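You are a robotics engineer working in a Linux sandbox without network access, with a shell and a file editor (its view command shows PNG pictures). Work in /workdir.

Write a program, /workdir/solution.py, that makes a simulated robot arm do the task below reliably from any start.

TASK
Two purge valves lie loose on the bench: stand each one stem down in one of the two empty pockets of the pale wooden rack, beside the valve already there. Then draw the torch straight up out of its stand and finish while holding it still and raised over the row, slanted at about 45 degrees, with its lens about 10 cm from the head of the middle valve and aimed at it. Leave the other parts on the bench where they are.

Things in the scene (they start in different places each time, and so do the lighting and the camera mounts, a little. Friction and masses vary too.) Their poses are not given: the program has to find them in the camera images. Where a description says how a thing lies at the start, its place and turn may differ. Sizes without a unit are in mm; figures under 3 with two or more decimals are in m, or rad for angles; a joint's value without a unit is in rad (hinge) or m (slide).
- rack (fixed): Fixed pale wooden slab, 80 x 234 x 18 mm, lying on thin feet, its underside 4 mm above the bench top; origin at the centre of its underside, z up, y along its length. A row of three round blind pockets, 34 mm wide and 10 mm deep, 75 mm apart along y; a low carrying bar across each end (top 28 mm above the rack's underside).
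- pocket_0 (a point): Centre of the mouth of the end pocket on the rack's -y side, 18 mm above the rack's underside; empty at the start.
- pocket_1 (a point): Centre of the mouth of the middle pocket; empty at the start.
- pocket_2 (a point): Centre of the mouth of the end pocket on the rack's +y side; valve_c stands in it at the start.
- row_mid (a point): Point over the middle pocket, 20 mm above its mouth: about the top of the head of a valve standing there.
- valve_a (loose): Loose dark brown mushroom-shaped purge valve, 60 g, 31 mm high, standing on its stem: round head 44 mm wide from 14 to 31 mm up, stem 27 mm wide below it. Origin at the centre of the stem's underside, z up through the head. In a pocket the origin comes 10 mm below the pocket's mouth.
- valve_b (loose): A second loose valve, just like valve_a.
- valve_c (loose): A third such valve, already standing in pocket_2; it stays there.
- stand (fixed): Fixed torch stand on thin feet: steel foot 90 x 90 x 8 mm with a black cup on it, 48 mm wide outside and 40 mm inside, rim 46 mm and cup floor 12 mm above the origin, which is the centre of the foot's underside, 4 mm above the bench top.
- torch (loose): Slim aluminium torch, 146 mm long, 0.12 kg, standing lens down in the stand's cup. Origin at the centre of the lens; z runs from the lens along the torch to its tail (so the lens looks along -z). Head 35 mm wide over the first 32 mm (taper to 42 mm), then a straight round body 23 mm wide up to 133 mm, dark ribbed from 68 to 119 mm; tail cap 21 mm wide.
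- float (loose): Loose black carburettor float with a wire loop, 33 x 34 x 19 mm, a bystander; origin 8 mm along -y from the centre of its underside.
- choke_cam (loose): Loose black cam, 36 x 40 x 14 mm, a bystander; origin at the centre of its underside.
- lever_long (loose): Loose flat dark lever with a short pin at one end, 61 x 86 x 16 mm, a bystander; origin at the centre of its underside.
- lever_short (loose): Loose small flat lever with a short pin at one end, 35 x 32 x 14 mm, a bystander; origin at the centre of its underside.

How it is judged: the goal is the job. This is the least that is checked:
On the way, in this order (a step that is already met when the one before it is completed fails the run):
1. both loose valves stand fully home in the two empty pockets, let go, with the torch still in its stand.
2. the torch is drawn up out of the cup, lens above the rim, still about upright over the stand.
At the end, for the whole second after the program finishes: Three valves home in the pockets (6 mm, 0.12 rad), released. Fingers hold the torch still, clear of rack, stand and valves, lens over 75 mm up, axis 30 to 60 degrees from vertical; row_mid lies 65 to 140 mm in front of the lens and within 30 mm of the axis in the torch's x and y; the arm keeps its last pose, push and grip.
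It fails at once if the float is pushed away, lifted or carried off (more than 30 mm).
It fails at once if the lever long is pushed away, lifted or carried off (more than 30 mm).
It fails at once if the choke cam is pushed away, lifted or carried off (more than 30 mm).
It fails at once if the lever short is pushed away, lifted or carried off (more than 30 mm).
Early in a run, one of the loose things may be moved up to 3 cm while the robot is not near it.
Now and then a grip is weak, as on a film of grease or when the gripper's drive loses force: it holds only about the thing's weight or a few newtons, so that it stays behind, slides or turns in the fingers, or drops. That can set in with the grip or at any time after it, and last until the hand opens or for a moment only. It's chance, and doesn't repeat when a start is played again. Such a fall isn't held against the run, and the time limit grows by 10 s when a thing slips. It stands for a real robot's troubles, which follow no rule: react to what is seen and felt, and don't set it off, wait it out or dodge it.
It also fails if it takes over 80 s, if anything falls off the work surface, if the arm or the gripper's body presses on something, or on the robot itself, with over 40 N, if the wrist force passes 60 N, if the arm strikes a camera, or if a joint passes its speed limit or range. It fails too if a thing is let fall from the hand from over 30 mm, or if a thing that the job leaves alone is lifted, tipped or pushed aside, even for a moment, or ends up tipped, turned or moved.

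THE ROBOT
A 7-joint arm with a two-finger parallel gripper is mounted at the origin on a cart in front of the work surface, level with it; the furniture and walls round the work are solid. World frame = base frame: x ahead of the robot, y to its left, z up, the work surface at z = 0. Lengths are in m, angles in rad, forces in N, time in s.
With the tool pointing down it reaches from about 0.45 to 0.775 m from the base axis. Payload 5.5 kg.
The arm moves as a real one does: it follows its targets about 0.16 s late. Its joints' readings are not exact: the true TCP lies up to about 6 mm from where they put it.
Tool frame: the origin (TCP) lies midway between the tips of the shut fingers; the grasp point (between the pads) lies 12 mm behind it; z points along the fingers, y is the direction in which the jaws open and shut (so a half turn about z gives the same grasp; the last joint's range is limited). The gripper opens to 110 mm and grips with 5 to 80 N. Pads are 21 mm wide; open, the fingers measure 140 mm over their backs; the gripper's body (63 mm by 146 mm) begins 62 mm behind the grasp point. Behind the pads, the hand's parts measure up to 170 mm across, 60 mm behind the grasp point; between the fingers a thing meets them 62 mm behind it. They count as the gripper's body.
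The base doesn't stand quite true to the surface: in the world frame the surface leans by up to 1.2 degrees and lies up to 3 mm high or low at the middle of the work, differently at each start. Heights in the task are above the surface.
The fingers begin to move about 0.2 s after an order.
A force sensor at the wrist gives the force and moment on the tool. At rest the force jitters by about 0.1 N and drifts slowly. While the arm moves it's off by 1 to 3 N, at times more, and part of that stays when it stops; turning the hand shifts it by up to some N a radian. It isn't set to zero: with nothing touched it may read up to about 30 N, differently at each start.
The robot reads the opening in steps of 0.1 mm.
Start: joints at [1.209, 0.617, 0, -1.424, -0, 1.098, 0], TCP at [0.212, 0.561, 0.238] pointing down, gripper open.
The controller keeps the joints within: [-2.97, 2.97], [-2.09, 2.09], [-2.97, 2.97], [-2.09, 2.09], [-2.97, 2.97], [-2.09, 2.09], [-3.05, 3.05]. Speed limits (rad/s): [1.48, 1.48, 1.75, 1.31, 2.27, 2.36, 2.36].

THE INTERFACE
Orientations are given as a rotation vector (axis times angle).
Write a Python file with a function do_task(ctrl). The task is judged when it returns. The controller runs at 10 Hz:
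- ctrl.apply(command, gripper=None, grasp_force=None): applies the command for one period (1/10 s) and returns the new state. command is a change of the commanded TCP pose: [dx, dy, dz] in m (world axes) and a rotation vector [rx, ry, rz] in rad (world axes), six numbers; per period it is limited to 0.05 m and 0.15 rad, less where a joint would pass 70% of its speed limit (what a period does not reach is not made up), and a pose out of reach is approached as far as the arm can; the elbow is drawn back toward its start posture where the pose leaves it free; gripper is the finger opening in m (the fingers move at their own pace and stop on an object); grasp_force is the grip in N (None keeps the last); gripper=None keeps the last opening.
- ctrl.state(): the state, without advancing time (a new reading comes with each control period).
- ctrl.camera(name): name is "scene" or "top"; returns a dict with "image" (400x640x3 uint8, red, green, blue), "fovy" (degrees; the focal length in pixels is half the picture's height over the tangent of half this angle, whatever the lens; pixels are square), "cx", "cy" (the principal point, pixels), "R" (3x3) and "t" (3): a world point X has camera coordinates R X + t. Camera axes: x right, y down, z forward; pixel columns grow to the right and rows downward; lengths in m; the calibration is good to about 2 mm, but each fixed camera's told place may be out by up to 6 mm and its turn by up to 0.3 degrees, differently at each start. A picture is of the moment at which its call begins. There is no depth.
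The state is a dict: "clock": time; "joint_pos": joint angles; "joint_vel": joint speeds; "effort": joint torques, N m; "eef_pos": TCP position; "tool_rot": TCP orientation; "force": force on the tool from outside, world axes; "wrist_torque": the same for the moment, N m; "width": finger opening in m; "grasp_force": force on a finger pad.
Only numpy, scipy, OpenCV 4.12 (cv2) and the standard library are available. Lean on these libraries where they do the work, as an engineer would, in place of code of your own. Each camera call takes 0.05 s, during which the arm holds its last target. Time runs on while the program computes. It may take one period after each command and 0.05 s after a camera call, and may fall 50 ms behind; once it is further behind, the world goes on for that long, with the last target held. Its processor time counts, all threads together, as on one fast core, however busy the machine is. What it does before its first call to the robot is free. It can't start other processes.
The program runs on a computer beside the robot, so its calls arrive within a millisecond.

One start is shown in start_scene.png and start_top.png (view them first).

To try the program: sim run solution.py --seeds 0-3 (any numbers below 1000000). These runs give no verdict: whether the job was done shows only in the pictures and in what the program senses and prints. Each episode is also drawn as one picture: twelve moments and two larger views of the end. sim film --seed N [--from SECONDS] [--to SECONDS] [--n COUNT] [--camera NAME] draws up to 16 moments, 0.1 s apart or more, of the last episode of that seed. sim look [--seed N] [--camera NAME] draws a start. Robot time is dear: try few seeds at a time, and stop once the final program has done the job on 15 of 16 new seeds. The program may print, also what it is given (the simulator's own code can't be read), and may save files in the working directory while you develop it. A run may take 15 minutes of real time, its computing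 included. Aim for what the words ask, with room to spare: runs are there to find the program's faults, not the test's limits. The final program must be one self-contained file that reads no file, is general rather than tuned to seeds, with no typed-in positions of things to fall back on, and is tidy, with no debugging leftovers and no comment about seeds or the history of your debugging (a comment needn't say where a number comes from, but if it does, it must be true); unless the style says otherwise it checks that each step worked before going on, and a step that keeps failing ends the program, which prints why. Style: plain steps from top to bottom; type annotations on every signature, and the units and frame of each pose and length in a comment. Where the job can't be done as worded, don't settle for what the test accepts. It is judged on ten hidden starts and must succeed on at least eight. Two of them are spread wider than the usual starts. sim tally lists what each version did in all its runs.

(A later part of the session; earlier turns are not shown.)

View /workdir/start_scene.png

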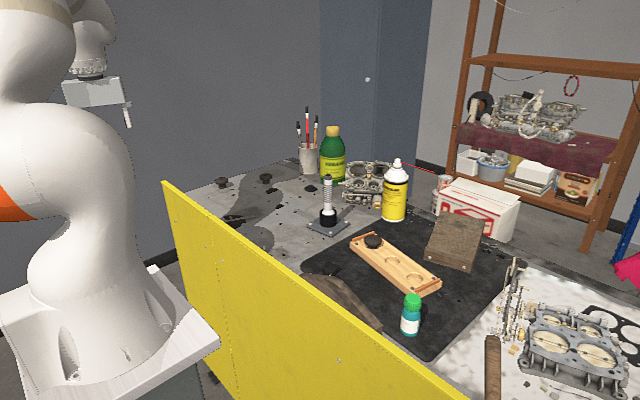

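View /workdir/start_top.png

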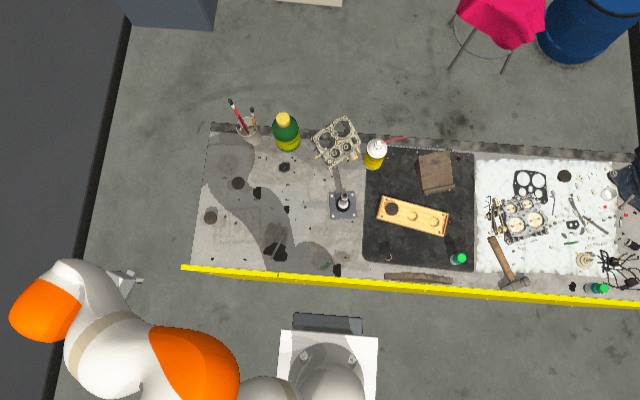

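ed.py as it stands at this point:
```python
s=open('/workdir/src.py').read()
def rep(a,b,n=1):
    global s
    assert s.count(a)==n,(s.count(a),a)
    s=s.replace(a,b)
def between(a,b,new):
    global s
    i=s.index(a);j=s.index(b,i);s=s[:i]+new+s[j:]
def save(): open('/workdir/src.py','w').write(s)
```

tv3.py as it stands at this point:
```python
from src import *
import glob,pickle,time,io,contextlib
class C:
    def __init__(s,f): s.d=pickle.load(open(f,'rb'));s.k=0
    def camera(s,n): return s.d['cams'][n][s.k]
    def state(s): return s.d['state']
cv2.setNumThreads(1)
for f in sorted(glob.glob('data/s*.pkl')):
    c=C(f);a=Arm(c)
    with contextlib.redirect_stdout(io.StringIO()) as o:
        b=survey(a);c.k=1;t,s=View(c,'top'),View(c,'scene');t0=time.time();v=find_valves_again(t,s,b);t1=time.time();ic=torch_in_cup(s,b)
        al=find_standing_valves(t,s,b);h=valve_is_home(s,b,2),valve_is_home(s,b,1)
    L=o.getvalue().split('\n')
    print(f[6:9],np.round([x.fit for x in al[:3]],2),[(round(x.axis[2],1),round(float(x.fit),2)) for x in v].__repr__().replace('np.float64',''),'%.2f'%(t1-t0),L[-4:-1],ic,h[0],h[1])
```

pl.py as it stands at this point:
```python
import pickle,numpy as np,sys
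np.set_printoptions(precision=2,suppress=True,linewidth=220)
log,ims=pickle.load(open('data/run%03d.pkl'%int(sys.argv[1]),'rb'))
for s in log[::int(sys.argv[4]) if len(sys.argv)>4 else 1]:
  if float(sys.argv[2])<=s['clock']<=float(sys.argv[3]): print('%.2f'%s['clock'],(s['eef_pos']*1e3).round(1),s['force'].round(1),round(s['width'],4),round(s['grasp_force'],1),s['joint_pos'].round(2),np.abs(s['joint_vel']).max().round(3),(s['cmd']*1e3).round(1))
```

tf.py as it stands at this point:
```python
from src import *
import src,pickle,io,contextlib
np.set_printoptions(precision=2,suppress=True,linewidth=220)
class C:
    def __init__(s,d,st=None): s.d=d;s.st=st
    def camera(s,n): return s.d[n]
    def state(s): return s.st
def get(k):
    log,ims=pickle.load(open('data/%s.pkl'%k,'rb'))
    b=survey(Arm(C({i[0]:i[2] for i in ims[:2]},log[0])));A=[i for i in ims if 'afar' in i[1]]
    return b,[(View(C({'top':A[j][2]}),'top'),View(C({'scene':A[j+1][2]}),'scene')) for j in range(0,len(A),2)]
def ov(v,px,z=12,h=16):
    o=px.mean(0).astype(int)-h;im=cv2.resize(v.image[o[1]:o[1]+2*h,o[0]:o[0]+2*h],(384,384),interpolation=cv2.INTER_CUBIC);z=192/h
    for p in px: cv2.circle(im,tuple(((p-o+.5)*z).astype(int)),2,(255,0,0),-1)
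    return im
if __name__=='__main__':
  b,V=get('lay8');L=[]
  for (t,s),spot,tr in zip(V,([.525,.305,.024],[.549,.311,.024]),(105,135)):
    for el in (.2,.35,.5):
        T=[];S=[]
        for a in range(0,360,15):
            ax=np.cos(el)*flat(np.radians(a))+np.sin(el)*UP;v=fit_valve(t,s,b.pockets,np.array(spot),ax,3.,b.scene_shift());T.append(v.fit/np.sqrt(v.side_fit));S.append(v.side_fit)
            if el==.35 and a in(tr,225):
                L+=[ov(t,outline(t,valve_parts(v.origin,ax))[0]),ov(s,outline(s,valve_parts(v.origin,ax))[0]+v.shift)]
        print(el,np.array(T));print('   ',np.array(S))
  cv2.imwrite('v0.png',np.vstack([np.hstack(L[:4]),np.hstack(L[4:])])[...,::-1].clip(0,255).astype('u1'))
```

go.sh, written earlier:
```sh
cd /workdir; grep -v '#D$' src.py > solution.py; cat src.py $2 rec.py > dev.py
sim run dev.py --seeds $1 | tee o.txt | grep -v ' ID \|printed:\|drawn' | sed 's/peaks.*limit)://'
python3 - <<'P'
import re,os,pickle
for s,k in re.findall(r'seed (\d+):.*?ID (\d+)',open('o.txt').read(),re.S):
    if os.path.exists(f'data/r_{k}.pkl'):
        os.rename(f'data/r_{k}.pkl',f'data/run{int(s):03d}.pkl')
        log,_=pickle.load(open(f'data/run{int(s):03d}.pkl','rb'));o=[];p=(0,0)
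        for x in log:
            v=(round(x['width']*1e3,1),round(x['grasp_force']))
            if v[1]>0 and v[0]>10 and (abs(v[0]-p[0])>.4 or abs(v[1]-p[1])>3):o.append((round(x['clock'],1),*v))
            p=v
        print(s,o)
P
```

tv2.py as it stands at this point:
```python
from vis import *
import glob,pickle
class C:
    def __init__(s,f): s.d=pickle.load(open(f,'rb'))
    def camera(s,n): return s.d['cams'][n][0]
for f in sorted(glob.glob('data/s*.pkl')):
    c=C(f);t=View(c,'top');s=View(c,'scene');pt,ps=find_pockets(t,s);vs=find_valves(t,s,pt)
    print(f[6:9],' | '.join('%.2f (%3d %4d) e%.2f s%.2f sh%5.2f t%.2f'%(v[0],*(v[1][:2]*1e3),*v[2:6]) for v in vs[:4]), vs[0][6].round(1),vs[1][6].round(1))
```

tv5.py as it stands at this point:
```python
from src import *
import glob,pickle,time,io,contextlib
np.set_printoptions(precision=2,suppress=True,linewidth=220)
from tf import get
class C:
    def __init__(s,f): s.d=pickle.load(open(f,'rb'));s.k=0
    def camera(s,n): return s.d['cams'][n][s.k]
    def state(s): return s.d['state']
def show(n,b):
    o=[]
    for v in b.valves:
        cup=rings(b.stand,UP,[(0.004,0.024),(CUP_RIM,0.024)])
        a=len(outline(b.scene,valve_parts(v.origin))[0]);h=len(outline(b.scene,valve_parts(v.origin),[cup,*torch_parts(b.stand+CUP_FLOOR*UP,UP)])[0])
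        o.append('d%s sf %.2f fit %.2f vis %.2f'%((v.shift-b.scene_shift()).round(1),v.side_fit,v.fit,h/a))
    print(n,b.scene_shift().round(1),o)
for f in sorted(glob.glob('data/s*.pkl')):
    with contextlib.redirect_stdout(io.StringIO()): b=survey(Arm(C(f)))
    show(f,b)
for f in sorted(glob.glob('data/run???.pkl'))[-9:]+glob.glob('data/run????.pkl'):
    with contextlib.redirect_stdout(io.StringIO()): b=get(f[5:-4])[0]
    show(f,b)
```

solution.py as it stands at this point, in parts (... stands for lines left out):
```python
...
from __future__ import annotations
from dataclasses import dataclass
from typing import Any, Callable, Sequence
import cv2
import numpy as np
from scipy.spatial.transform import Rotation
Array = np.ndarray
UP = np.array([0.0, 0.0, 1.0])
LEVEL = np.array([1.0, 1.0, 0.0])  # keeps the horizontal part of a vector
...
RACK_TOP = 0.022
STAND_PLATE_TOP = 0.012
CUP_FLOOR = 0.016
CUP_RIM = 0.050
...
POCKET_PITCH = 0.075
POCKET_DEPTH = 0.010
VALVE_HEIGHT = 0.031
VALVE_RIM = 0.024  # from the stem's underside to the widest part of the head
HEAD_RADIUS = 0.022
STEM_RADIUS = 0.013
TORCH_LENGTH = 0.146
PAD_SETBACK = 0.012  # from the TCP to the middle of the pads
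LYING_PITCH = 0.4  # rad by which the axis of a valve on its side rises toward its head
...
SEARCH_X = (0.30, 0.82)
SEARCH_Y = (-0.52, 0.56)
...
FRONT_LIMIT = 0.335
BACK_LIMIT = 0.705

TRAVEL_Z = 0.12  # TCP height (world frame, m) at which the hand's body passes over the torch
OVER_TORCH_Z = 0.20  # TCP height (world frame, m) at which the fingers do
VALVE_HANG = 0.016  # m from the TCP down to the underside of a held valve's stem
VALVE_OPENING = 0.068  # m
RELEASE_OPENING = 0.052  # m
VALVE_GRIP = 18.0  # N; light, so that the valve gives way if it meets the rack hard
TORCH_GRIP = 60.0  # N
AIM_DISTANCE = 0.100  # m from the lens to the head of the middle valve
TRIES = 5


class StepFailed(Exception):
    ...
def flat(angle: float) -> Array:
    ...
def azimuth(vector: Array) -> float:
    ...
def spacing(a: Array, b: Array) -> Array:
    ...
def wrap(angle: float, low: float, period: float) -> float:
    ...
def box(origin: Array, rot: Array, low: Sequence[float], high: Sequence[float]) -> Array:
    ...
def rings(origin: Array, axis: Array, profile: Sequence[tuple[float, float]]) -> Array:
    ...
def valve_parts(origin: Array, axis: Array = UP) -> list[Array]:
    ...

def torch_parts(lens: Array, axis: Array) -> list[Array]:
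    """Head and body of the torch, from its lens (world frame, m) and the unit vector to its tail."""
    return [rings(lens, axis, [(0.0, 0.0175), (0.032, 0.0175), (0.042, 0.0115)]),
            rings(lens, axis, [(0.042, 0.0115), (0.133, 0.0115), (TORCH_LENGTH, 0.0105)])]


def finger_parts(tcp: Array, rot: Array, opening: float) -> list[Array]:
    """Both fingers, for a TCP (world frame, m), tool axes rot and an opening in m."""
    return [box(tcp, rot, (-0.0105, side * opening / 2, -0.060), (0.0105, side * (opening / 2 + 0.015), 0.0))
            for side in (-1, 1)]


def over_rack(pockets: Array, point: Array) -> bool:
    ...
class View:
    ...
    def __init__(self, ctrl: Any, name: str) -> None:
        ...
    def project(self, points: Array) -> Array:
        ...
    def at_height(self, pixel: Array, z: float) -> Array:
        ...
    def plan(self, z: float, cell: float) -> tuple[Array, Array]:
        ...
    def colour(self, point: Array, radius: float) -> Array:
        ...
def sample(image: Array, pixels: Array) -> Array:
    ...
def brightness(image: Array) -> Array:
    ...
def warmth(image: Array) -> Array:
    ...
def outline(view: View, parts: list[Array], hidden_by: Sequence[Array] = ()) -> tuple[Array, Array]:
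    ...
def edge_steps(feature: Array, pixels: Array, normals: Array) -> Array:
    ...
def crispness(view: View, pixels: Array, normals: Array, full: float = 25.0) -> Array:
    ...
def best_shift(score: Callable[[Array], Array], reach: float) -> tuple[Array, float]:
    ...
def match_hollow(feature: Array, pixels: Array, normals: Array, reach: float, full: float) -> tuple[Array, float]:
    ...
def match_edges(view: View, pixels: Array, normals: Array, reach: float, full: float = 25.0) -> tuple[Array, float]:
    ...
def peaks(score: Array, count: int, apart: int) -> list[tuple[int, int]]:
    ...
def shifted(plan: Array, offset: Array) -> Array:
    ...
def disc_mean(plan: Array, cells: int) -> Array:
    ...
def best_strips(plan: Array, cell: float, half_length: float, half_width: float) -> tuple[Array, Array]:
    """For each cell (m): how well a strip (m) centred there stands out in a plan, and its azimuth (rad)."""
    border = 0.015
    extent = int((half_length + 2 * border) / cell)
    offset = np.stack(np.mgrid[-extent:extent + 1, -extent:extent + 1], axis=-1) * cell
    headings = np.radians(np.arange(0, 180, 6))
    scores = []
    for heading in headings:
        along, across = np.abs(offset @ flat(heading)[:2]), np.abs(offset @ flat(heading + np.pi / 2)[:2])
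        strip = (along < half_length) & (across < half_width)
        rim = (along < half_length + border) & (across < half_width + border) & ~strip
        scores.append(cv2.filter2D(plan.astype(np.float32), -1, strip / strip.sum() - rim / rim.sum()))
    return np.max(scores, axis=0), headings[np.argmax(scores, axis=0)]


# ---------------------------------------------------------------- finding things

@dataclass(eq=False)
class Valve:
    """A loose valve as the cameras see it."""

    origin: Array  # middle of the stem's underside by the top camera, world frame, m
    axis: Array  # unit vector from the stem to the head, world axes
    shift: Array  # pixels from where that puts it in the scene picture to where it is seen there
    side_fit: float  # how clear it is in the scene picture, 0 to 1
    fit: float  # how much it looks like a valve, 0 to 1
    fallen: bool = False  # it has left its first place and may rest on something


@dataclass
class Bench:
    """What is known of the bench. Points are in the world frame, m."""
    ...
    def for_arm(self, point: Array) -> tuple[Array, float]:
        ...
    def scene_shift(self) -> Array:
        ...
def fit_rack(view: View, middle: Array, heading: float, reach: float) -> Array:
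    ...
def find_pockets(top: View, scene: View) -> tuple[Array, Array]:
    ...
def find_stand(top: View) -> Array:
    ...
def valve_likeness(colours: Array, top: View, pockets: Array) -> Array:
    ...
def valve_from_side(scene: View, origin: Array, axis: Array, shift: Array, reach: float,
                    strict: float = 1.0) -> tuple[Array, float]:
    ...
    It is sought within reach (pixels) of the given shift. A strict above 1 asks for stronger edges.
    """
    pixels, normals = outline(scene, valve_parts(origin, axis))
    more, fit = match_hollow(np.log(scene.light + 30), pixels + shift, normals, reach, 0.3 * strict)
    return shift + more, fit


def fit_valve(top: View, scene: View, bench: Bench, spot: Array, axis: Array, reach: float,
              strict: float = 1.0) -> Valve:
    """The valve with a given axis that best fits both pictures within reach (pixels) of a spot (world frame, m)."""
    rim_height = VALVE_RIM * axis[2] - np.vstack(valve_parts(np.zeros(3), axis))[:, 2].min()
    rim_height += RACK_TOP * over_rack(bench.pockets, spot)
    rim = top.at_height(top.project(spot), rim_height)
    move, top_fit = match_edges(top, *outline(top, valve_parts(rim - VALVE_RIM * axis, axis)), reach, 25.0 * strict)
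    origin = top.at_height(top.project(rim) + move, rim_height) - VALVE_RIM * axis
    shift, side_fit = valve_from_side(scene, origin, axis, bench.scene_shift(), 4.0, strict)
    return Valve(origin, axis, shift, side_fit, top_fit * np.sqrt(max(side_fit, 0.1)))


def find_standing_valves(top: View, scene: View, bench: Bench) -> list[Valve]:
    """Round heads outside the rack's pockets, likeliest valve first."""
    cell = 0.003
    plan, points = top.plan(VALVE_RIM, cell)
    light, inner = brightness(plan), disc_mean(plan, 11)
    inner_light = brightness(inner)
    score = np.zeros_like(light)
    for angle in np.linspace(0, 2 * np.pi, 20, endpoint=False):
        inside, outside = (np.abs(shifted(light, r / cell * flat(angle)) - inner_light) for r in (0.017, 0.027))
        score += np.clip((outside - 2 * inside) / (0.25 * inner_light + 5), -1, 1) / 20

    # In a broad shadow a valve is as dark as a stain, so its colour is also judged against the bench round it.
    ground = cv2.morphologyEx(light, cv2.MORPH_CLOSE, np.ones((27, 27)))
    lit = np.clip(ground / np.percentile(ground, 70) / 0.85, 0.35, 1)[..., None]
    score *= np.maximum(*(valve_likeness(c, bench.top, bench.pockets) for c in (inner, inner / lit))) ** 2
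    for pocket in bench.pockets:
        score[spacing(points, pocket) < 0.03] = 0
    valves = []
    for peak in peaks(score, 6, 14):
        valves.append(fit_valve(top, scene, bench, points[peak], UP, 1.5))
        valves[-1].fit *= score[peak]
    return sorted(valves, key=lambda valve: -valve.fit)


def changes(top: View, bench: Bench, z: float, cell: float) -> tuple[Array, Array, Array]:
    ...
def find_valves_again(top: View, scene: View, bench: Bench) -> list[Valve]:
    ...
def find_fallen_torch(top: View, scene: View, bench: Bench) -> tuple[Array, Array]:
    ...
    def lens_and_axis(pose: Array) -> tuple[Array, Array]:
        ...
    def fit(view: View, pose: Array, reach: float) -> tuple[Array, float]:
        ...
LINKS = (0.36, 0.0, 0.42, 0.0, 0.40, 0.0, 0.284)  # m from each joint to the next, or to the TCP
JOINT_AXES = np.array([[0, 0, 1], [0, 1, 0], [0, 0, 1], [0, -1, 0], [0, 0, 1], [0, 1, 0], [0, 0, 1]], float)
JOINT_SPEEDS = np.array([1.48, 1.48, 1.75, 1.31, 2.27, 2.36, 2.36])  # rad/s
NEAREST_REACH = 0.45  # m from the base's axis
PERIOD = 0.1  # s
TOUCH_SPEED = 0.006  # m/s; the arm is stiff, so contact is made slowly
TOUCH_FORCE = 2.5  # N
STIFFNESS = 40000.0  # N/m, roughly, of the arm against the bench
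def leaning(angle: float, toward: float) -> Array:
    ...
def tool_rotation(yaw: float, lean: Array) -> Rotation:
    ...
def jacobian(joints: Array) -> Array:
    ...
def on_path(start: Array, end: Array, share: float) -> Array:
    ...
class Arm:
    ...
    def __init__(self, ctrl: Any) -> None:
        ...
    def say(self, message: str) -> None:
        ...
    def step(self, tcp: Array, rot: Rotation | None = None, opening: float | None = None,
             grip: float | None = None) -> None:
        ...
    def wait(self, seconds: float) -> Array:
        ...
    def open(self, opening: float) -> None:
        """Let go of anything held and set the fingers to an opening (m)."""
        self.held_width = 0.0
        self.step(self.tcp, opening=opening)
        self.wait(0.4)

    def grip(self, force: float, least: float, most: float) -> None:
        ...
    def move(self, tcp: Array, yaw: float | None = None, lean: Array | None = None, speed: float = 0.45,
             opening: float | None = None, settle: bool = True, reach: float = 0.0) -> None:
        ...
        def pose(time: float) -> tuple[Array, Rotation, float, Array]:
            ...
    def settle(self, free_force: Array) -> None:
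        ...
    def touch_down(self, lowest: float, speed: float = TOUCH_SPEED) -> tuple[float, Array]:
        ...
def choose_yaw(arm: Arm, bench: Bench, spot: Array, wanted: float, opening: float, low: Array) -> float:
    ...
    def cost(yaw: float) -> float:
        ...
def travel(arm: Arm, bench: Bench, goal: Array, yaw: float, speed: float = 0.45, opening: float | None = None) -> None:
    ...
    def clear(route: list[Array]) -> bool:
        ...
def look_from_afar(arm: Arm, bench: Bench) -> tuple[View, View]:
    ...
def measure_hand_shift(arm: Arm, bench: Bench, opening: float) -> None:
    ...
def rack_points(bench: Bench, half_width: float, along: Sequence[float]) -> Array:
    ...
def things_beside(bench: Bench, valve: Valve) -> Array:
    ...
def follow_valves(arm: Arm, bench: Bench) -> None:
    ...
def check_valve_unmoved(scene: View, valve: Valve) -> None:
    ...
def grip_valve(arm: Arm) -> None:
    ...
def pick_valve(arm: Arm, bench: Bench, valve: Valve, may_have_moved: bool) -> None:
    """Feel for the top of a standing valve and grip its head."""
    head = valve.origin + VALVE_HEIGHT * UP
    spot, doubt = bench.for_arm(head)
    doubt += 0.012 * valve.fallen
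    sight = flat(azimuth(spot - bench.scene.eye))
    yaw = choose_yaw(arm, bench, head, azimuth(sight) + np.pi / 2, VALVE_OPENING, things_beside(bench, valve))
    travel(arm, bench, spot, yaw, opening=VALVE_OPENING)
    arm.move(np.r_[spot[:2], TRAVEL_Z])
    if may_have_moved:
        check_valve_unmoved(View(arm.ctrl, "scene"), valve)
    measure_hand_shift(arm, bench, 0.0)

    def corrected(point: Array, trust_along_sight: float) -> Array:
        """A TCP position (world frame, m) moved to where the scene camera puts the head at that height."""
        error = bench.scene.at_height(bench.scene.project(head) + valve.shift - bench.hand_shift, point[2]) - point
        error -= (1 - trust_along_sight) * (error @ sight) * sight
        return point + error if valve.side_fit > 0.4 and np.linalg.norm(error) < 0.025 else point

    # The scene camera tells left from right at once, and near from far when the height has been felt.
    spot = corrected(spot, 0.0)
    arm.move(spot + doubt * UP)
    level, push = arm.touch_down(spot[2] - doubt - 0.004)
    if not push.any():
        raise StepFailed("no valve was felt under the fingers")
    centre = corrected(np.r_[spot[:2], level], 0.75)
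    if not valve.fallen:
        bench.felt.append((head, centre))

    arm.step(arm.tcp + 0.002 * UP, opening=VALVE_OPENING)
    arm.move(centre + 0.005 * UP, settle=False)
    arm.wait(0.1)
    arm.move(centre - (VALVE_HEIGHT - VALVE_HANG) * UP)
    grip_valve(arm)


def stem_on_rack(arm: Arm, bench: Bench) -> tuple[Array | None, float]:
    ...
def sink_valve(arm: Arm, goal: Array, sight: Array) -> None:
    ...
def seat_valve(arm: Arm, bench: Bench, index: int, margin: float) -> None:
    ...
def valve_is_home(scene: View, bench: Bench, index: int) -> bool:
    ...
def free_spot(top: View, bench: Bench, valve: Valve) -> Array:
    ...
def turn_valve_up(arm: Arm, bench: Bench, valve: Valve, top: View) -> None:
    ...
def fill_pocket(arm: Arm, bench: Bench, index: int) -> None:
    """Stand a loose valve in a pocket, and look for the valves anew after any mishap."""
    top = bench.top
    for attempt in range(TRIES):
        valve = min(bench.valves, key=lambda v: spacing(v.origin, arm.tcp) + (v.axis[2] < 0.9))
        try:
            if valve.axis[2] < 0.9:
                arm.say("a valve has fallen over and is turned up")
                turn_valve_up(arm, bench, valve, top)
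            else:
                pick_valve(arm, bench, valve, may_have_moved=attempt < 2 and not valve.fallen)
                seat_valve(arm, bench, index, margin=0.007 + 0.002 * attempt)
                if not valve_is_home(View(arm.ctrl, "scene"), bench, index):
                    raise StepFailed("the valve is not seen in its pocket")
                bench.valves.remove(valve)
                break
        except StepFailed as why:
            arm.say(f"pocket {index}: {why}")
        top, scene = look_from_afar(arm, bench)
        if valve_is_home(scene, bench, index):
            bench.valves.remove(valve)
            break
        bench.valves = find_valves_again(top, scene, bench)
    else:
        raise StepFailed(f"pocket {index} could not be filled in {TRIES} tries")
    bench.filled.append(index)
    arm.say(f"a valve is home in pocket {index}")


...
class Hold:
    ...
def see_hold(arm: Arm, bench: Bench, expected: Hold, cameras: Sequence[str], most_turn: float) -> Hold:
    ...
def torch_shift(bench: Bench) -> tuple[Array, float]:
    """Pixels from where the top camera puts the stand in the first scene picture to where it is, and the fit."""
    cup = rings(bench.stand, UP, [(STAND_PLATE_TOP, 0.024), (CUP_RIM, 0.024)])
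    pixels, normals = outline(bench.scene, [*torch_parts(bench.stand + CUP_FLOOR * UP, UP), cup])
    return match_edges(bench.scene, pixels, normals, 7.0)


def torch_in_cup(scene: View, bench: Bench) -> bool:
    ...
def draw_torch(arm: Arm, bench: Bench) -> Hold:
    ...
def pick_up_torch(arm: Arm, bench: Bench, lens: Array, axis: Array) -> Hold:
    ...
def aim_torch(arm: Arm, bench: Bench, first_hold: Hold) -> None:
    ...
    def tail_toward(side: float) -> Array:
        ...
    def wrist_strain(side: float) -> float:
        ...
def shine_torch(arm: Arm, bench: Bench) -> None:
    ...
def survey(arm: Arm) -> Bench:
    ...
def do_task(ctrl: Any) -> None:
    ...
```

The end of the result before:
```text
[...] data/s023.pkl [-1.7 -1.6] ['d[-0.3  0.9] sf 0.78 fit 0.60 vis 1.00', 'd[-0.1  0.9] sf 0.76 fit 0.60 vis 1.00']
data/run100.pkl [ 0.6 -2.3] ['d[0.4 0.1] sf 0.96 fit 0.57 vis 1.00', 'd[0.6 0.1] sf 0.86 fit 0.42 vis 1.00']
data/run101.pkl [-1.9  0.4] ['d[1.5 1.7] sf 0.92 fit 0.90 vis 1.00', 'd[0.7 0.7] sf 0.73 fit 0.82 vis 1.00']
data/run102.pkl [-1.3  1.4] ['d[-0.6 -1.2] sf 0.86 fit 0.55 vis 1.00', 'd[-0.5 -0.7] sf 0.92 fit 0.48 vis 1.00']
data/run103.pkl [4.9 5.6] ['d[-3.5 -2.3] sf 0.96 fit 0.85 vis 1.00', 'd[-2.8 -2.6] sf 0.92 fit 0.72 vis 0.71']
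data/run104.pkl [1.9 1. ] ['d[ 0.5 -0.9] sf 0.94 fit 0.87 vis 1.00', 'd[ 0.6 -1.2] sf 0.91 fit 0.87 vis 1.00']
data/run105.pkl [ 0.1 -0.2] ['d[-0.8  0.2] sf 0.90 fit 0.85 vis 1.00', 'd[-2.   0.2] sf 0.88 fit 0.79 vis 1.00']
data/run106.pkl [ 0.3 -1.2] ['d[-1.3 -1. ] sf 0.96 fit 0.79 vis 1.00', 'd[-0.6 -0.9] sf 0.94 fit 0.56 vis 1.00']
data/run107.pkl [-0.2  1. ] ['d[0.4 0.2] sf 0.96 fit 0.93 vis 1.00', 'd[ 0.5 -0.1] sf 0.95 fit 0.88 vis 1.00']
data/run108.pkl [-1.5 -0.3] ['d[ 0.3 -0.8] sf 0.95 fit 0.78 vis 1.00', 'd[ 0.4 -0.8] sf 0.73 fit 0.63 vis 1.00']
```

```bash
cd /workdir && cat > e_occ.py <<'E'
from ed import *
rep('''def finger_parts(''','''def standing_torch_parts(stand: Array) -> list[Array]:
    """The torch and the cup it stands in, from the point of the bench under the stand (world frame, m)."""
    return [*torch_parts(stand + CUP_FLOOR * UP, UP), rings(stand, UP, [(STAND_PLATE_TOP, 0.024), (CUP_RIM, 0.024)])]


def finger_parts(''')
rep('''    cup = rings(bench.stand, UP, [(STAND_PLATE_TOP, 0.024), (CUP_RIM, 0.024)])
    pixels, normals = outline(bench.scene, [*torch_parts(bench.stand + CUP_FLOOR * UP, UP), cup])
    return match_edges(bench.scene, pixels, normals, 7.0)
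''','''    return match_edges(bench.scene, *outline(bench.scene, standing_torch_parts(bench.stand)), 7.0)
''')
rep('''def fit_valve(top''','''def behind_torch(bench: Bench, spot: Array) -> bool:
    """Whether the torch and its cup hide much of a valve at a spot (world frame, m) from the scene camera."""
    parts = valve_parts(spot * LEVEL)
    seen, _ = outline(bench.scene, parts, standing_torch_parts(bench.stand))
    return len(seen) < 0.7 * len(outline(bench.scene, parts)[0])


def fit_valve(top''')
rep('''    shift, side_fit = valve_from_side(scene, origin, axis, bench.scene_shift(), 4.0, strict)
''','''    if behind_torch(bench, spot):  # by the top camera alone, and likeliest upright
        return Valve(origin, axis, bench.scene_shift(), 0.0, top_fit * (0.7 + 0.1 * axis[2]))
    shift, side_fit = valve_from_side(scene, origin, axis, bench.scene_shift(), 4.0, strict)
''')
rep('''    fallen: bool = False  # it has left its first place and may rest on something
''','''    fallen: bool = False  # it has left its first place and may rest on something

    def in_scene(self) -> bool:
        """Whether the scene camera sees it well enough to guide the hand."""
        return self.side_fit > 0.4
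''')
rep('''    if may_have_moved:
''','''    if may_have_moved and valve.in_scene():
''')
rep('''        return point + error if valve.side_fit > 0.4 and np.linalg.norm(error) < 0.025 else point
''','''        plausible = np.linalg.norm(error) < (0.012 if bench.felt and not valve.fallen else 0.025)
        return point + error if valve.in_scene() and plausible else point
''')
rep('''        valve = min(bench.valves, key=lambda v: spacing(v.origin, arm.tcp) + (v.axis[2] < 0.9))
''','''        # One that both cameras see goes first: what is felt there guides the hand to a hidden one.
        valve = min(bench.valves, key=lambda v: (v.axis[2] < 0.9, not v.in_scene(), spacing(v.origin, arm.tcp)))
''')
rep('''    for pocket in bench.pockets:
        score[spacing(points, pocket) < 0.03] = 0
    valves = []''','''    for taken in [*bench.pockets, bench.stand]:
        score[spacing(points, taken) < 0.03] = 0
    valves = []''')
rep('"""Round heads outside the rack\'s pockets, likeliest valve first."""','"""Round heads outside the pockets and the cup, likeliest valve first."""')
save()
E
python3 e_occ.py && python3 tv3.py | cut -c1-110 && python3 tv5.py | grep 'sf 0.00' ; bash go.sh 2003
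```

```text
000 [0.68 0.62 0.08] [((1.0), 0.77), ((1.0), 0.66)] 0.95 ['  cup 182 42', '  home 2 shift [-0.2  0.5] fit 0.71
001 [0.89 0.87 0.08] [((1.0), 0.89), ((1.0), 0.87)] 0.55 ['  cup 215 28', '  home 2 shift [-0.6  0.5] fit 0.71
002 [0.72 0.57 0.13] [((1.0), 0.87), ((1.0), 0.75)] 0.89 ['  cup 181 27', '  home 2 shift [-0.4  0.2] fit 0.66
003 [0.87 0.83 0.08] [((1.0), 0.88), ((1.0), 0.84)] 0.43 ['  cup 191 25', '  home 2 shift [-1.1  0.5] fit 0.70
004 [0.91 0.79 0.09] [((1.0), 0.91), ((1.0), 0.79)] 0.46 ['  cup 188 35', '  home 2 shift [-0.3  0.2] fit 0.67
005 [0.94 0.94 0.07] [((1.0), 0.95), ((1.0), 0.95)] 0.46 ['  cup 219 20', '  home 2 shift [-0.6  0.4] fit 0.79
006 [0.82 0.8  0.21] [((1.0), 0.83), ((1.0), 0.82)] 0.57 ['  cup 188 38', '  home 2 shift [-0.3  0.3] fit 0.74
007 [0.79 0.64 0.07] [((1.0), 0.8), ((1.0), 0.68)] 0.42 ['  cup 182 39', '  home 2 shift [-0.6  0.4] fit 0.74'
008 [0.85 0.75 0.13] [((1.0), 0.85), ((1.0), 0.76)] 0.72 ['  cup 211 39', '  home 2 shift [-0.3  0.6] fit 0.75
009 [0.81 0.69 0.09] [((1.0), 0.83), ((1.0), 0.72)] 0.72 ['  cup 182 19', '  home 2 shift [-0.6  0.3] fit 0.66
010 [0.79 0.77 0.16] [((1.0), 0.82), ((1.0), 0.78)] 0.49 ['  cup 210 39', '  home 2 shift [-0.1  0.4] fit 0.76
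011 [0.85 0.67 0.14] [((1.0), 0.85), ((1.0), 0.74)] 0.60 ['  cup 191 33', '  home 2 shift [-0.5  0.5] fit 0.76
012 [0.87 0.84 0.07] [((1.0), 0.87), ((1.0), 0.83)] 0.84 ['  cup 209 29', '  home 2 shift [-0.8  0.2] fit 0.89
013 [0.82 0.67 0.16] [((1.0), 0.84), ((1.0), 0.74)] 0.60 ['  cup 207 25', '  home 2 shift [-0.6  0.4] fit 0.83
014 [0.87 0.81 0.09] [((1.0), 0.88), ((1.0), 0.81)] 0.54 ['  cup 237 59', '  home 2 shift [-0.5  0.5] fit 0.60
015 [0.9  0.87 0.35] [((1.0), 0.91), ((1.0), 0.9)] 0.57 ['  cup 195 19', '  home 2 shift [-0.4  0.4] fit 0.64'
016 [0.8  0.63 0.1 ] [((1.0), 0.8), ((1.0), 0.65)] 0.55 ['  cup 187 20', '  home 2 shift [-0.7  1. ] fit 0.68'
017 [0.72 0.72 0.2 ] [((1.0), 0.76), ((1.0), 0.74)] 0.57 ['  cup 173 25', '  home 2 shift [-0.1  0.5] fit 0.76
018 [0.87 0.76 0.11] [((1.0), 0.89), ((1.0), 0.76)] 0.98 ['  cup 181 46', '  home 2 shift [-0.8  0.4] fit 0.81
019 [0.77 0.61 0.13] [((1.0), 0.84), ((1.0), 0.68)] 0.47 ['  cup 242 25', '  home 2 shift [-0.8  0.3] fit 0.91
020 [0.53 0.44 0.14] [((1.0), 0.68), ((1.0), 0.58)] 0.52 ['  cup 240 34', '  home 2 shift [-0.9  0.2] fit 0.68
021 [0.72 0.69 0.18] [((1.0), 0.74), ((1.0), 0.74)] 0.51 ['  cup 164 20', '  home 2 shift [-0.3  0.3] fit 0.75
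022 [0.85 0.75 0.06] [((1.0), 0.85), ((1.0), 0.81)] 0.60 ['  cup 193 52', '  home 2 shift [-0.7  0.4] fit 0.60
023 [0.61 0.58 0.26] [((1.0), 0.77), ((1.0), 0.64)] 0.51 ['  cup 211 42', '  home 2 shift [-0.2  0.4] fit 0.75
data/s019.pkl [-1.   4.3] ['d[-1.2 -2.5] sf 0.94 fit 0.76 vis 1.00', 'd[0. 0.] sf 0.00 fit 0.62 vis 0.36']
seed 2003: ran (56.24 s, 0.19 s of it while the program computed)
   {'wrist_N': 41.76, 'joint_speed': 0.57}
    [0.81, 0.58]
      hover 0.77 0.77 was 0.79 [-0.1 -0.1]
      hand shift [ 1.2 -1.6] fit 0.63
      head [471.7 413.2  31. ] level 23.0 vs 31.0 error [-0.2 -0.4 -8. ] push [-0.2 -0.3  2.8]
      width 41.5
      stem shift [-0.   0.7] fit 0.91 tip 0.15
      rack level 37.2 expected 30.0 slid -2.0 push [-1.   1.3  9.7]
      correction [-2.   2.6  0. ] yaw 130
      depth 9.3 push [0. 0. 0.]
      home 1 shift [-0.5  0.8] fit 0.64
    22.6 s: a valve is home in pocket 1.
      follow [(np.float64(0.55), 0)]
      hand shift [ 1.5 -1.3] fit 0.62
      head [566.3 309.1  31. ] level 24.6 vs 23.0 error [0.  0.  1.6] push [-0.8 -0.6  9.6]
      width 41.2
      stem shift [-1.4  1. ] fit 0.86 tip 0.00
      rack level 36.3 expected 31.6 slid -2.9 push [-2.8  1.2 13.2]
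      correction [ 3.9 -1.5  0. ] yaw 174
      depth 9.3 push [0. 0. 0.]
      home 0 shift [-0.7  0.8] fit 0.66
    43.8 s: a valve is home in pocket 0.
      hand shift [ 1.3 -1.1] fit 0.72
      torch shift [1.3 0.8] fit 0.74 error 0.2
      width 22.8
      cup push [ 0.2  0.1 -0. ]
      in hand slide 0 turn 0.00 fit 0.49
    51.8 s: the torch is out of its stand.
      in hand slide 2 turn 0.00 fit 0.78
      home 0 shift [-0.9  1.1] fit 0.62
      home 1 shift [-0.4  0.9] fit 0.64
      home 2 shift [-0.6  0.6] fit 0.70
    54.9 s: done: three valves are home and the torch is aimed at the middle one.
1 run
2003 [(9.5, 41.5, 18), (10.6, 39.8, 18), (30.6, 41.2, 18), (42.9, 50.1, 16), (43.0, 51.4, 18), (43.3, 51.8, 9), (49.5, 22.8, 12), (49.8, 22.1, 60)]
```

```bash
cd /workdir && python3 - <<'E'
import pickle,numpy as np
np.set_printoptions(precision=1,suppress=True,linewidth=200)
log,_=pickle.load(open('data/run2003.pkl','rb'))
f0=log[0]['force']
print(f0)
for s in log:
    d=s['force']-f0
    if np.linalg.norm(d)>8: print('%.1f'%s['clock'],s['eef_pos']*1e3,d,s['width'],round(s['grasp_force']))
E
python3 pl.py 2003 42.3 44 | cut -c1-90; sim film --seed 2003 --from 41 --to 44 --n 6 --camera scene
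```

```text
[-3.6 -1.1  6.9]
18.1 [ 550.9 -221.4   37. ] [1.  2.3 8.9] 0.03975 18
29.0 [565.6 309.   24.4] [ 0.4 -0.1  9.2] 0.0005 5
39.3 [ 569.2 -293.1   36. ] [-1.9  0.2 12.1] 0.04125 18
42.9 [ 595.5 -288.2   26.8] [-31.2   4.2  19.3] 0.050125 16
43.0 [ 595.  -288.2   26.8] [-33.7   5.   21.6] 0.051375000000000004 18
43.1 [ 595.  -288.2   26.8] [-34.    4.9  21.6] 0.051625000000000004 18
43.2 [ 594.9 -288.2   27.1] [-29.    2.5   5.4] 0.051625000000000004 15
43.3 [ 594.7 -287.9   29.7] [-17.1   0.4 -19. ] 0.051750000000000004 9
42.39 [ 597.3 -288.4   29. ] [-2.6 -2.4  5.9] 0.0413 18.0 [-0.45  1.03 -0.   -1.25  0.    
42.49 [ 597.3 -288.4   28.4] [-2.6 -2.2  5.8] 0.0413 18.0 [-0.45  1.04 -0.   -1.25  0.    
42.59 [ 597.3 -288.3   27.8] [-2.7 -2.2  5.9] 0.0413 18.0 [-0.45  1.04 -0.   -1.25  0.    
42.69 [ 597.3 -288.3   27.3] [-2.5 -2.6  6. ] 0.0413 18.0 [-0.45  1.04 -0.   -1.25  0.    
42.79 [ 597.3 -288.3   27.1] [-2.7 -2.3  5.9] 0.0413 18.0 [-0.45  1.04 -0.   -1.25  0.    
42.89 [ 595.5 -288.2   26.8] [-34.8   3.   26.2] 0.0501 16.0 [-0.45  1.04 -0.   -1.25 -0. 
42.99 [ 595.  -288.2   26.8] [-37.4   3.8  28.5] 0.0514 17.6 [-0.45  1.04 -0.   -1.25 -0. 
43.09 [ 595.  -288.2   26.8] [-37.6   3.8  28.5] 0.0516 17.7 [-0.45  1.04 -0.   -1.25 -0. 
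43.19 [ 594.9 -288.2   27.1] [-32.6   1.4  12.3] 0.0516 15.0 [-0.45  1.04 -0.   -1.25 -0. 
43.29 [ 594.7 -287.9   29.7] [-20.8  -0.7 -12.1] 0.0518 8.7 [-0.45  1.03 -0.   -1.25 -0.  
43.39 [ 596.8 -288.2   40.3] [-1.7 -2.3  5.4] 0.052 0.0 [-0.45  1.02 -0.   -1.25 -0.    0.
43.49 [ 597.3 -288.4   55.8] [-1.9 -2.7  5.5] 0.052 0.0 [-0.45  0.99 -0.   -1.26  0.    0.
43.59 [ 597.4 -288.4   73.9] [-2.7 -2.7  6.9] 0.052 0.0 [-0.45  0.96 -0.   -1.26  0.    0.
43.69 [ 597.5 -288.5   92. ] [-2.8 -2.4  6.7] 0.052 0.0 [-0.45  0.94 -0.   -1.26  0.    0.
43.79 [ 597.6 -288.5  106.8] [-2.5 -2.   7.7] 0.052 0.0 [-0.45  0.92 -0.   -1.25  0.    0.
43.94 [ 597.4 -288.4  118.1] [-2.7 -2.5  7.2] 0.052 0.0 [-0.45  0.9  -0.   -1.25  0.    0.
picture: /workdir/pics/part_6_2003.png
```

View /workdir/pics/part_6_2003.png

```bash
cd /workdir && cat cr.py; python3 - <<'E'
from tf import *
b,_=get('run2003');print(b.pockets*1e3,b.scene_pockets*1e3,np.degrees(azimuth(b.pockets[2]-b.pockets[0])))
L=[]
for v in (b.top,b.scene):
    p=v.project(b.pockets[0]).astype(int);L.append(cv2.resize(v.image[p[1]-30:p[1]+30,p[0]-40:p[0]+40],(800,600),interpolation=cv2.INTER_CUBIC))
cv2.imwrite('v0.png',np.hstack(L)[...,::-1].clip(0,255).astype('u1'))
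E
```

View /workdir/v0.png

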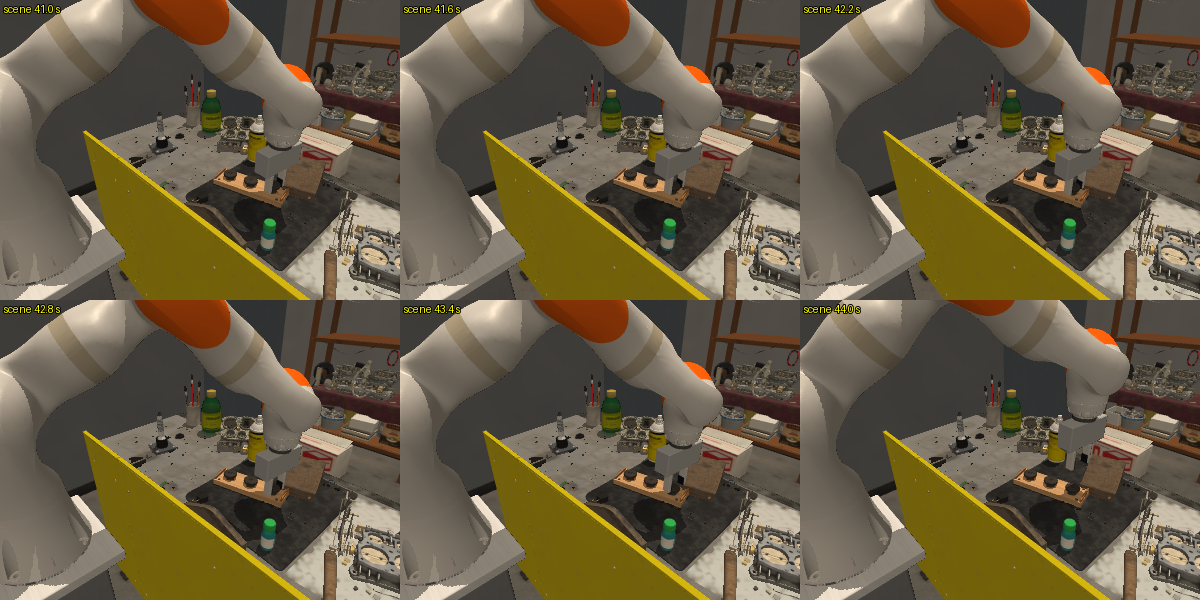

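```text
from u import *
import sys
L=[]
for a in sys.argv[2:]:
  log,ims=pickle.load(open('data/run%03d.pkl'%int(a),'rb'))
  for n,fn,c,s in ims:
    if s is None or not any(k in fn for k in sys.argv[1].split(',')): continue
    p=proj(c,s['eef_pos']).astype(int);h=40 if 'torch' not in fn else 60
    im=cv2.resize(cv2.getRectSubPix(c['image'],(2*h,2*h),(float(p[0]),float(p[1]))),(400,400),interpolation=cv2.INTER_CUBIC);cv2.putText(im,'%s %s %.1f'%(a,fn,s['clock']),(3,15),0,.5,(0,255,255));L.append(im)
while len(L)%5:L.append(L[0]*0)
cv2.imwrite('v0.png',np.vstack([np.hstack(L[i:i+5]) for i in range(0,len(L),5)])[...,::-1])
[0.81, 0.58]
[[ 594.26 -286.74   22.  ]
 [ 575.9  -215.13   22.  ]
 [ 557.54 -143.51   22.  ]] [[ 595.73 -289.46   22.  ]
 [ 576.76 -217.55   22.  ]
 [ 557.82 -145.75   22.  ]] 104.37806645649165
```

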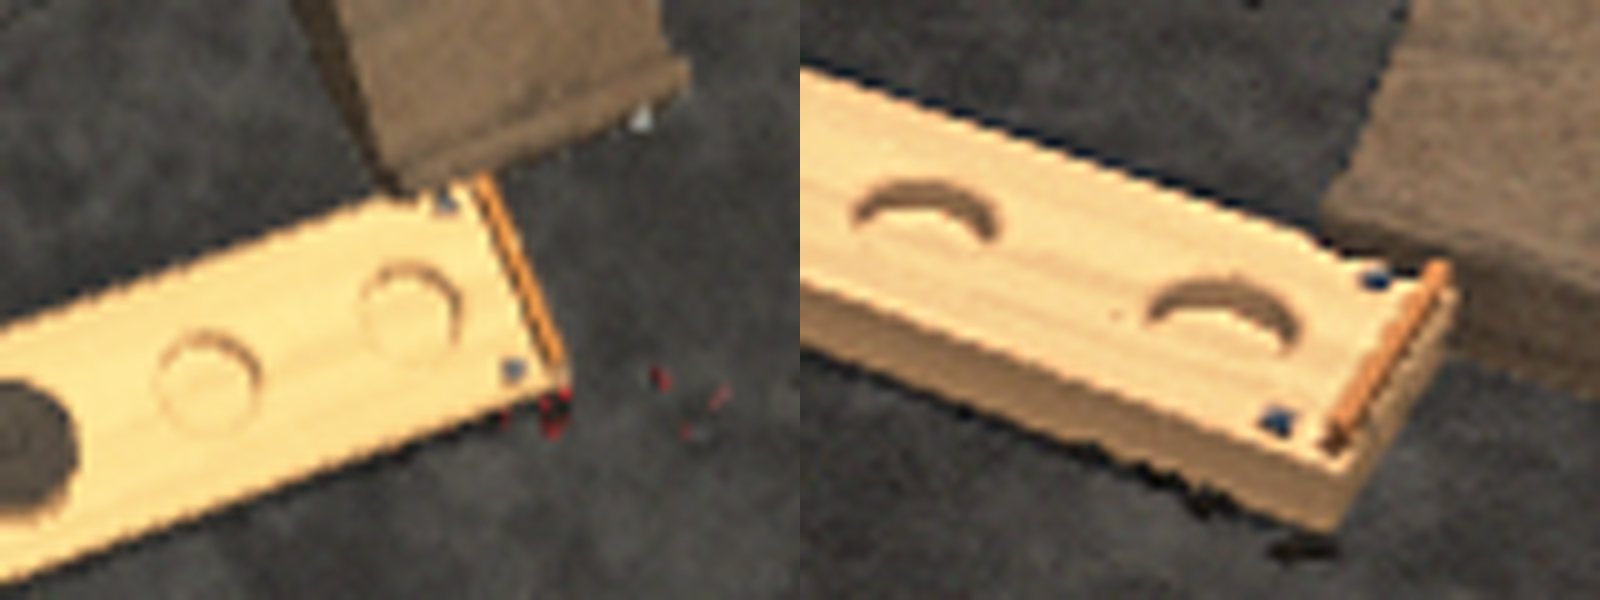

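```bash
cd /workdir && cat > tv6.py <<'E'
from src import *
import glob,pickle,time,io,contextlib
np.set_printoptions(precision=0,suppress=True,linewidth=220)
from tf import get
class C:
    def __init__(s,f): s.d=pickle.load(open(f,'rb'));s.k=0
    def camera(s,n): return s.d['cams'][n][s.k]
    def state(s): return s.d['state']
B=[]
with contextlib.redirect_stdout(io.StringIO()):
  for f in sorted(glob.glob('data/s*.pkl')): B.append((f[6:9],survey(Arm(C(f)))))
  for f in sorted(glob.glob('data/run1??.pkl'))+glob.glob('data/run????.pkl'): B.append((f[8:-4],get(f[5:-4])[0]))
if __name__=='__main__':
  L=[]
  for n,b in B:
    print(n,b.pockets[0][:2]*1e3,b.pockets[1][:2]*1e3,round(np.degrees(azimuth(b.pockets[2]-b.pockets[0]))))
    x,y=np.meshgrid(np.arange(.80,.42,-.0015),np.arange(.0,-.42,-.0015),indexing='ij')
    im=sample(b.top.image,b.top.project(np.stack([x,y,x*0+.03],-1)));cv2.putText(im,n,(3,15),0,.5,(0,255,255));L.append(im)
  while len(L)%7:L.append(L[0]*0)
  cv2.imwrite('v0.png',np.vstack([np.hstack(L[i:i+7]) for i in range(0,len(L),7)])[...,::-1].clip(0,255).astype('u1'))
E
python3 tv6.py
```

View /workdir/v0.png

```text
000 [478.1  101.11] [487.89 175.46] 83
001 [ 544.92 -260.1 ] [ 528.58 -188.24] 103
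002 [574.09  -1.24] [563.73  73.11] 98
003 [ 520.51 -273.51] [ 517.39 -199.44] 92
004 [636.63 -15.95] [631.28  58.82] 94
005 [ 503.55 -270.6 ] [ 512.03 -197.16] 83
006 [594.19 -32.25] [593.71  42.82] 90
007 [ 524.   -236.79] [ 534.31 -162.9 ] 82
008 [547.2   32.96] [560.2  106.67] 80
009 [ 578.58 -232.72] [ 568.35 -159.2 ] 98
010 [521.39 -18.78] [524.94  56.02] 87
011 [522.33  -5.84] [554.71  61.18] 64
012 [ 534.25 -315.82] [ 554.37 -244.11] 74
013 [ 511.79 -231.27] [ 520.81 -156.97] 83
014 [ 568.81 -253.59] [ 555.18 -180.71] 101
015 [557.59 131.23] [592.09 196.8 ] 62
016 [ 546.17 -395.58] [ 537.27 -322.16] 97
017 [599.42  70.6 ] [600.47 145.7 ] 89
018 [ 564.26 -251.79] [ 580.06 -178.86] 78
019 [ 519.51 -239.03] [ 535.8  -166.52] 77
020 [ 551.96 -360.37] [ 559.06 -286.43] 85
021 [597.73 -21.34] [593.87  54.3 ] 93
022 [ 547.24 -232.76] [ 541.72 -158.46] 94
023 [549.27 -12.8 ] [583.38  53.96] 63
100 [512.32 -16.8 ] [519.46  57.62] 85
101 [ 536.21 -234.97] [ 532.58 -160.88] 93
102 [592.78  19.19] [585.54  93.78] 96
103 [ 593.39 -357.29] [ 575.55 -286.3 ] 104
104 [601.79  38.43] [618.91 110.75] 77
105 [620.15  11.13] [643.95  82.08] 71
106 [ 526.95 -329.31] [ 552.76 -259.26] 70
107 [625.75  30.28] [636.69 104.11] 82
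108 [595.64  56.42] [589.6  131.09] 95
2003 [ 594.26 -286.74] [ 575.9  -215.13] 104
```

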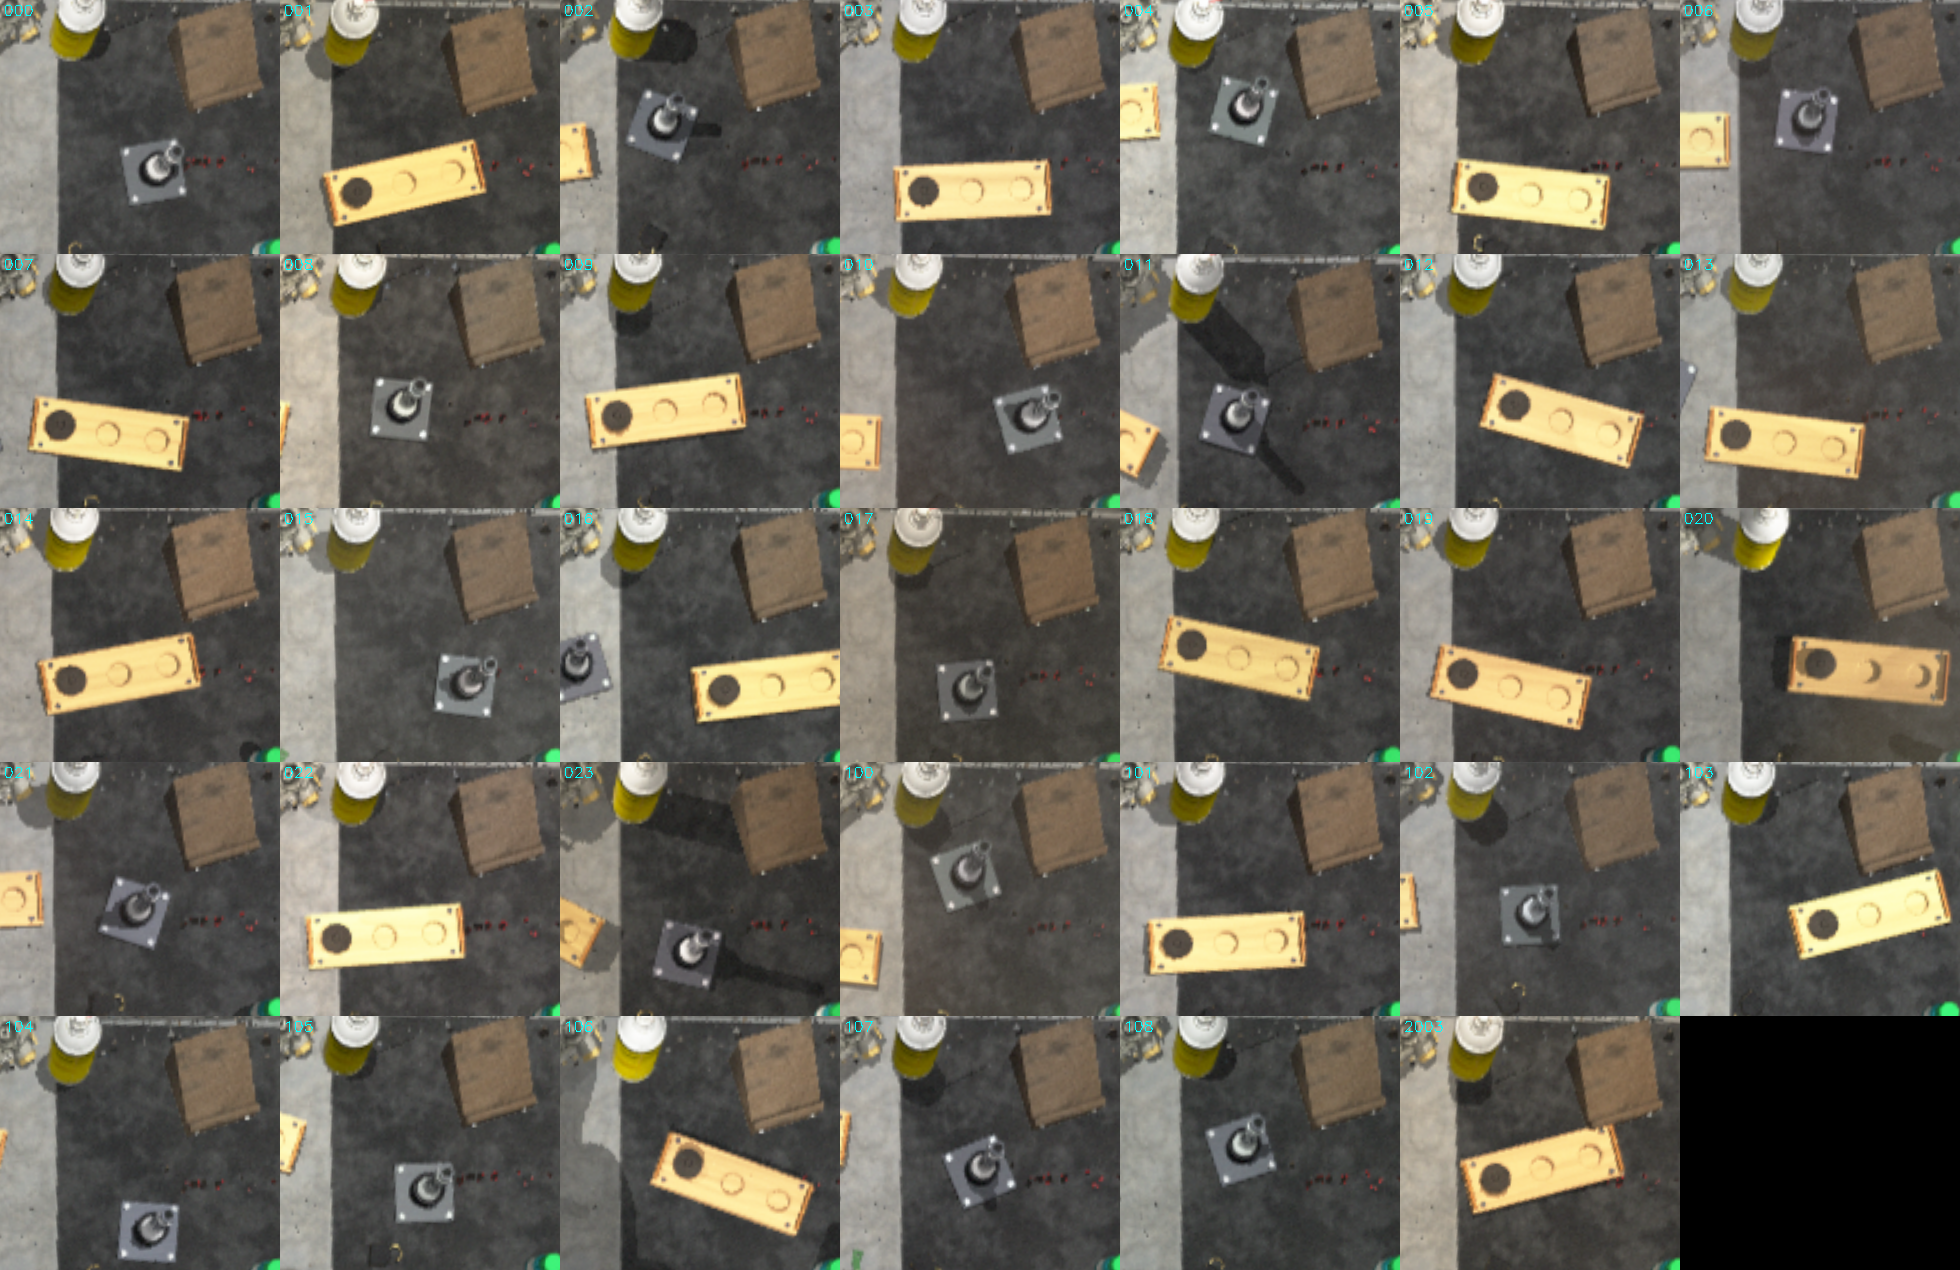

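```bash
cd /workdir && cp data/run2003.pkl /tmp/old2003.pkl && cat > e_rel.py <<'E'
from ed import *
rep('''        """Let go of anything held and set the fingers to an opening (m)."""
        self.held_width = 0.0
        self.step(self.tcp, opening=opening)
''','''        """Let go of anything held and set the fingers to an opening (m), weakly in case they meet something."""
        self.held_width = 0.0
        self.step(self.tcp, opening=opening, grip=5.0)
''')
rep('RELEASE_OPENING = 0.052','RELEASE_OPENING = 0.050')
save()
E
python3 e_rel.py && bash go.sh 2003 | grep -v 'shift\|hover' ; python3 - <<'E'
import pickle
for f in('/tmp/old2003.pkl','/workdir/data/run2003.pkl'):
    log,_=pickle.load(open(f,'rb'));p=0;o=[]
    for s in log:
        w=round(s['width']*1e3)
        if abs(w-p)>1:o.append('%.1f:%d'%(s['clock'],w))
        p=w
    print(' '.join(o))
E
```

```text
seed 2003: ran (55.64 s, 0.19 s of it while the program computed)
   {'wrist_N': 16.26, 'joint_speed': 0.57}
    [0.81, 0.58]
      head [471.7 413.2  31. ] level 23.0 vs 31.0 error [-0.2 -0.4 -8. ] push [-0.2 -0.3  2.7]
      width 41.5
      rack level 40.4 expected 30.0 slid -3.5 push [-2.7  0.8 13.8]
      correction [-5.3  6.7  0. ] yaw 130
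      depth 9.3 push [0. 0. 0.]
    22.0 s: a valve is home in pocket 1.
      follow [(np.float64(0.54), 0)]
      head [566.3 309.1  31. ] level 24.6 vs 23.0 error [0.  0.  1.6] push [-1.3 -0.9  9.8]
      width 41.2
      rack level 36.3 expected 31.6 slid -2.9 push [-2.6  1.5 13.1]
      correction [ 3.9 -1.5  0. ] yaw 174
      depth 9.3 push [0. 0. 0.]
    43.2 s: a valve is home in pocket 0.
      width 22.9
      cup push [-0.1  0.6 -0. ]
      in hand slide 0 turn 0.00 fit 0.50
    51.2 s: the torch is out of its stand.
      in hand slide 2 turn 0.00 fit 0.77
    54.3 s: done: three valves are home and the torch is aimed at the middle one.
1 run
2003 [(9.5, 41.5, 18), (9.9, 38.5, 18), (21.0, 38.8, 5), (30.0, 41.2, 18), (42.1, 42.0, 5), (42.3, 46.4, 5), (42.7, 48.6, 5), (48.9, 22.9, 12), (49.2, 22.2, 60)]
0.4:110 0.6:84 0.7:70 0.8:68 2.2:42 2.3:8 2.4:1 8.4:26 8.5:60 8.6:67 9.3:55 9.4:47 9.5:42 10.6:40 21.7:50 21.8:52 23.7:65 23.8:68 26.6:42 26.7:8 26.8:1 29.5:26 29.6:60 29.7:67 30.4:55 30.5:47 30.6:41 42.9:50 44.1:26 44.2:3 44.3:0 47.2:26 47.3:61 47.4:69 49.3:46 49.4:32 49.5:23
0.4:110 0.6:84 0.7:70 0.8:68 2.2:42 2.3:8 2.4:1 8.4:26 8.5:60 8.6:67 9.3:55 9.4:47 9.5:42 9.9:38 21.2:48 21.3:50 23.1:65 23.2:68 26.0:42 26.1:8 26.2:1 28.9:26 29.0:60 29.1:67 29.8:55 29.9:47 30.0:41 42.3:46 42.7:49 43.5:24 43.6:3 43.7:0 46.6:26 46.7:61 46.8:69 48.7:46 48.8:32 48.9:23
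```

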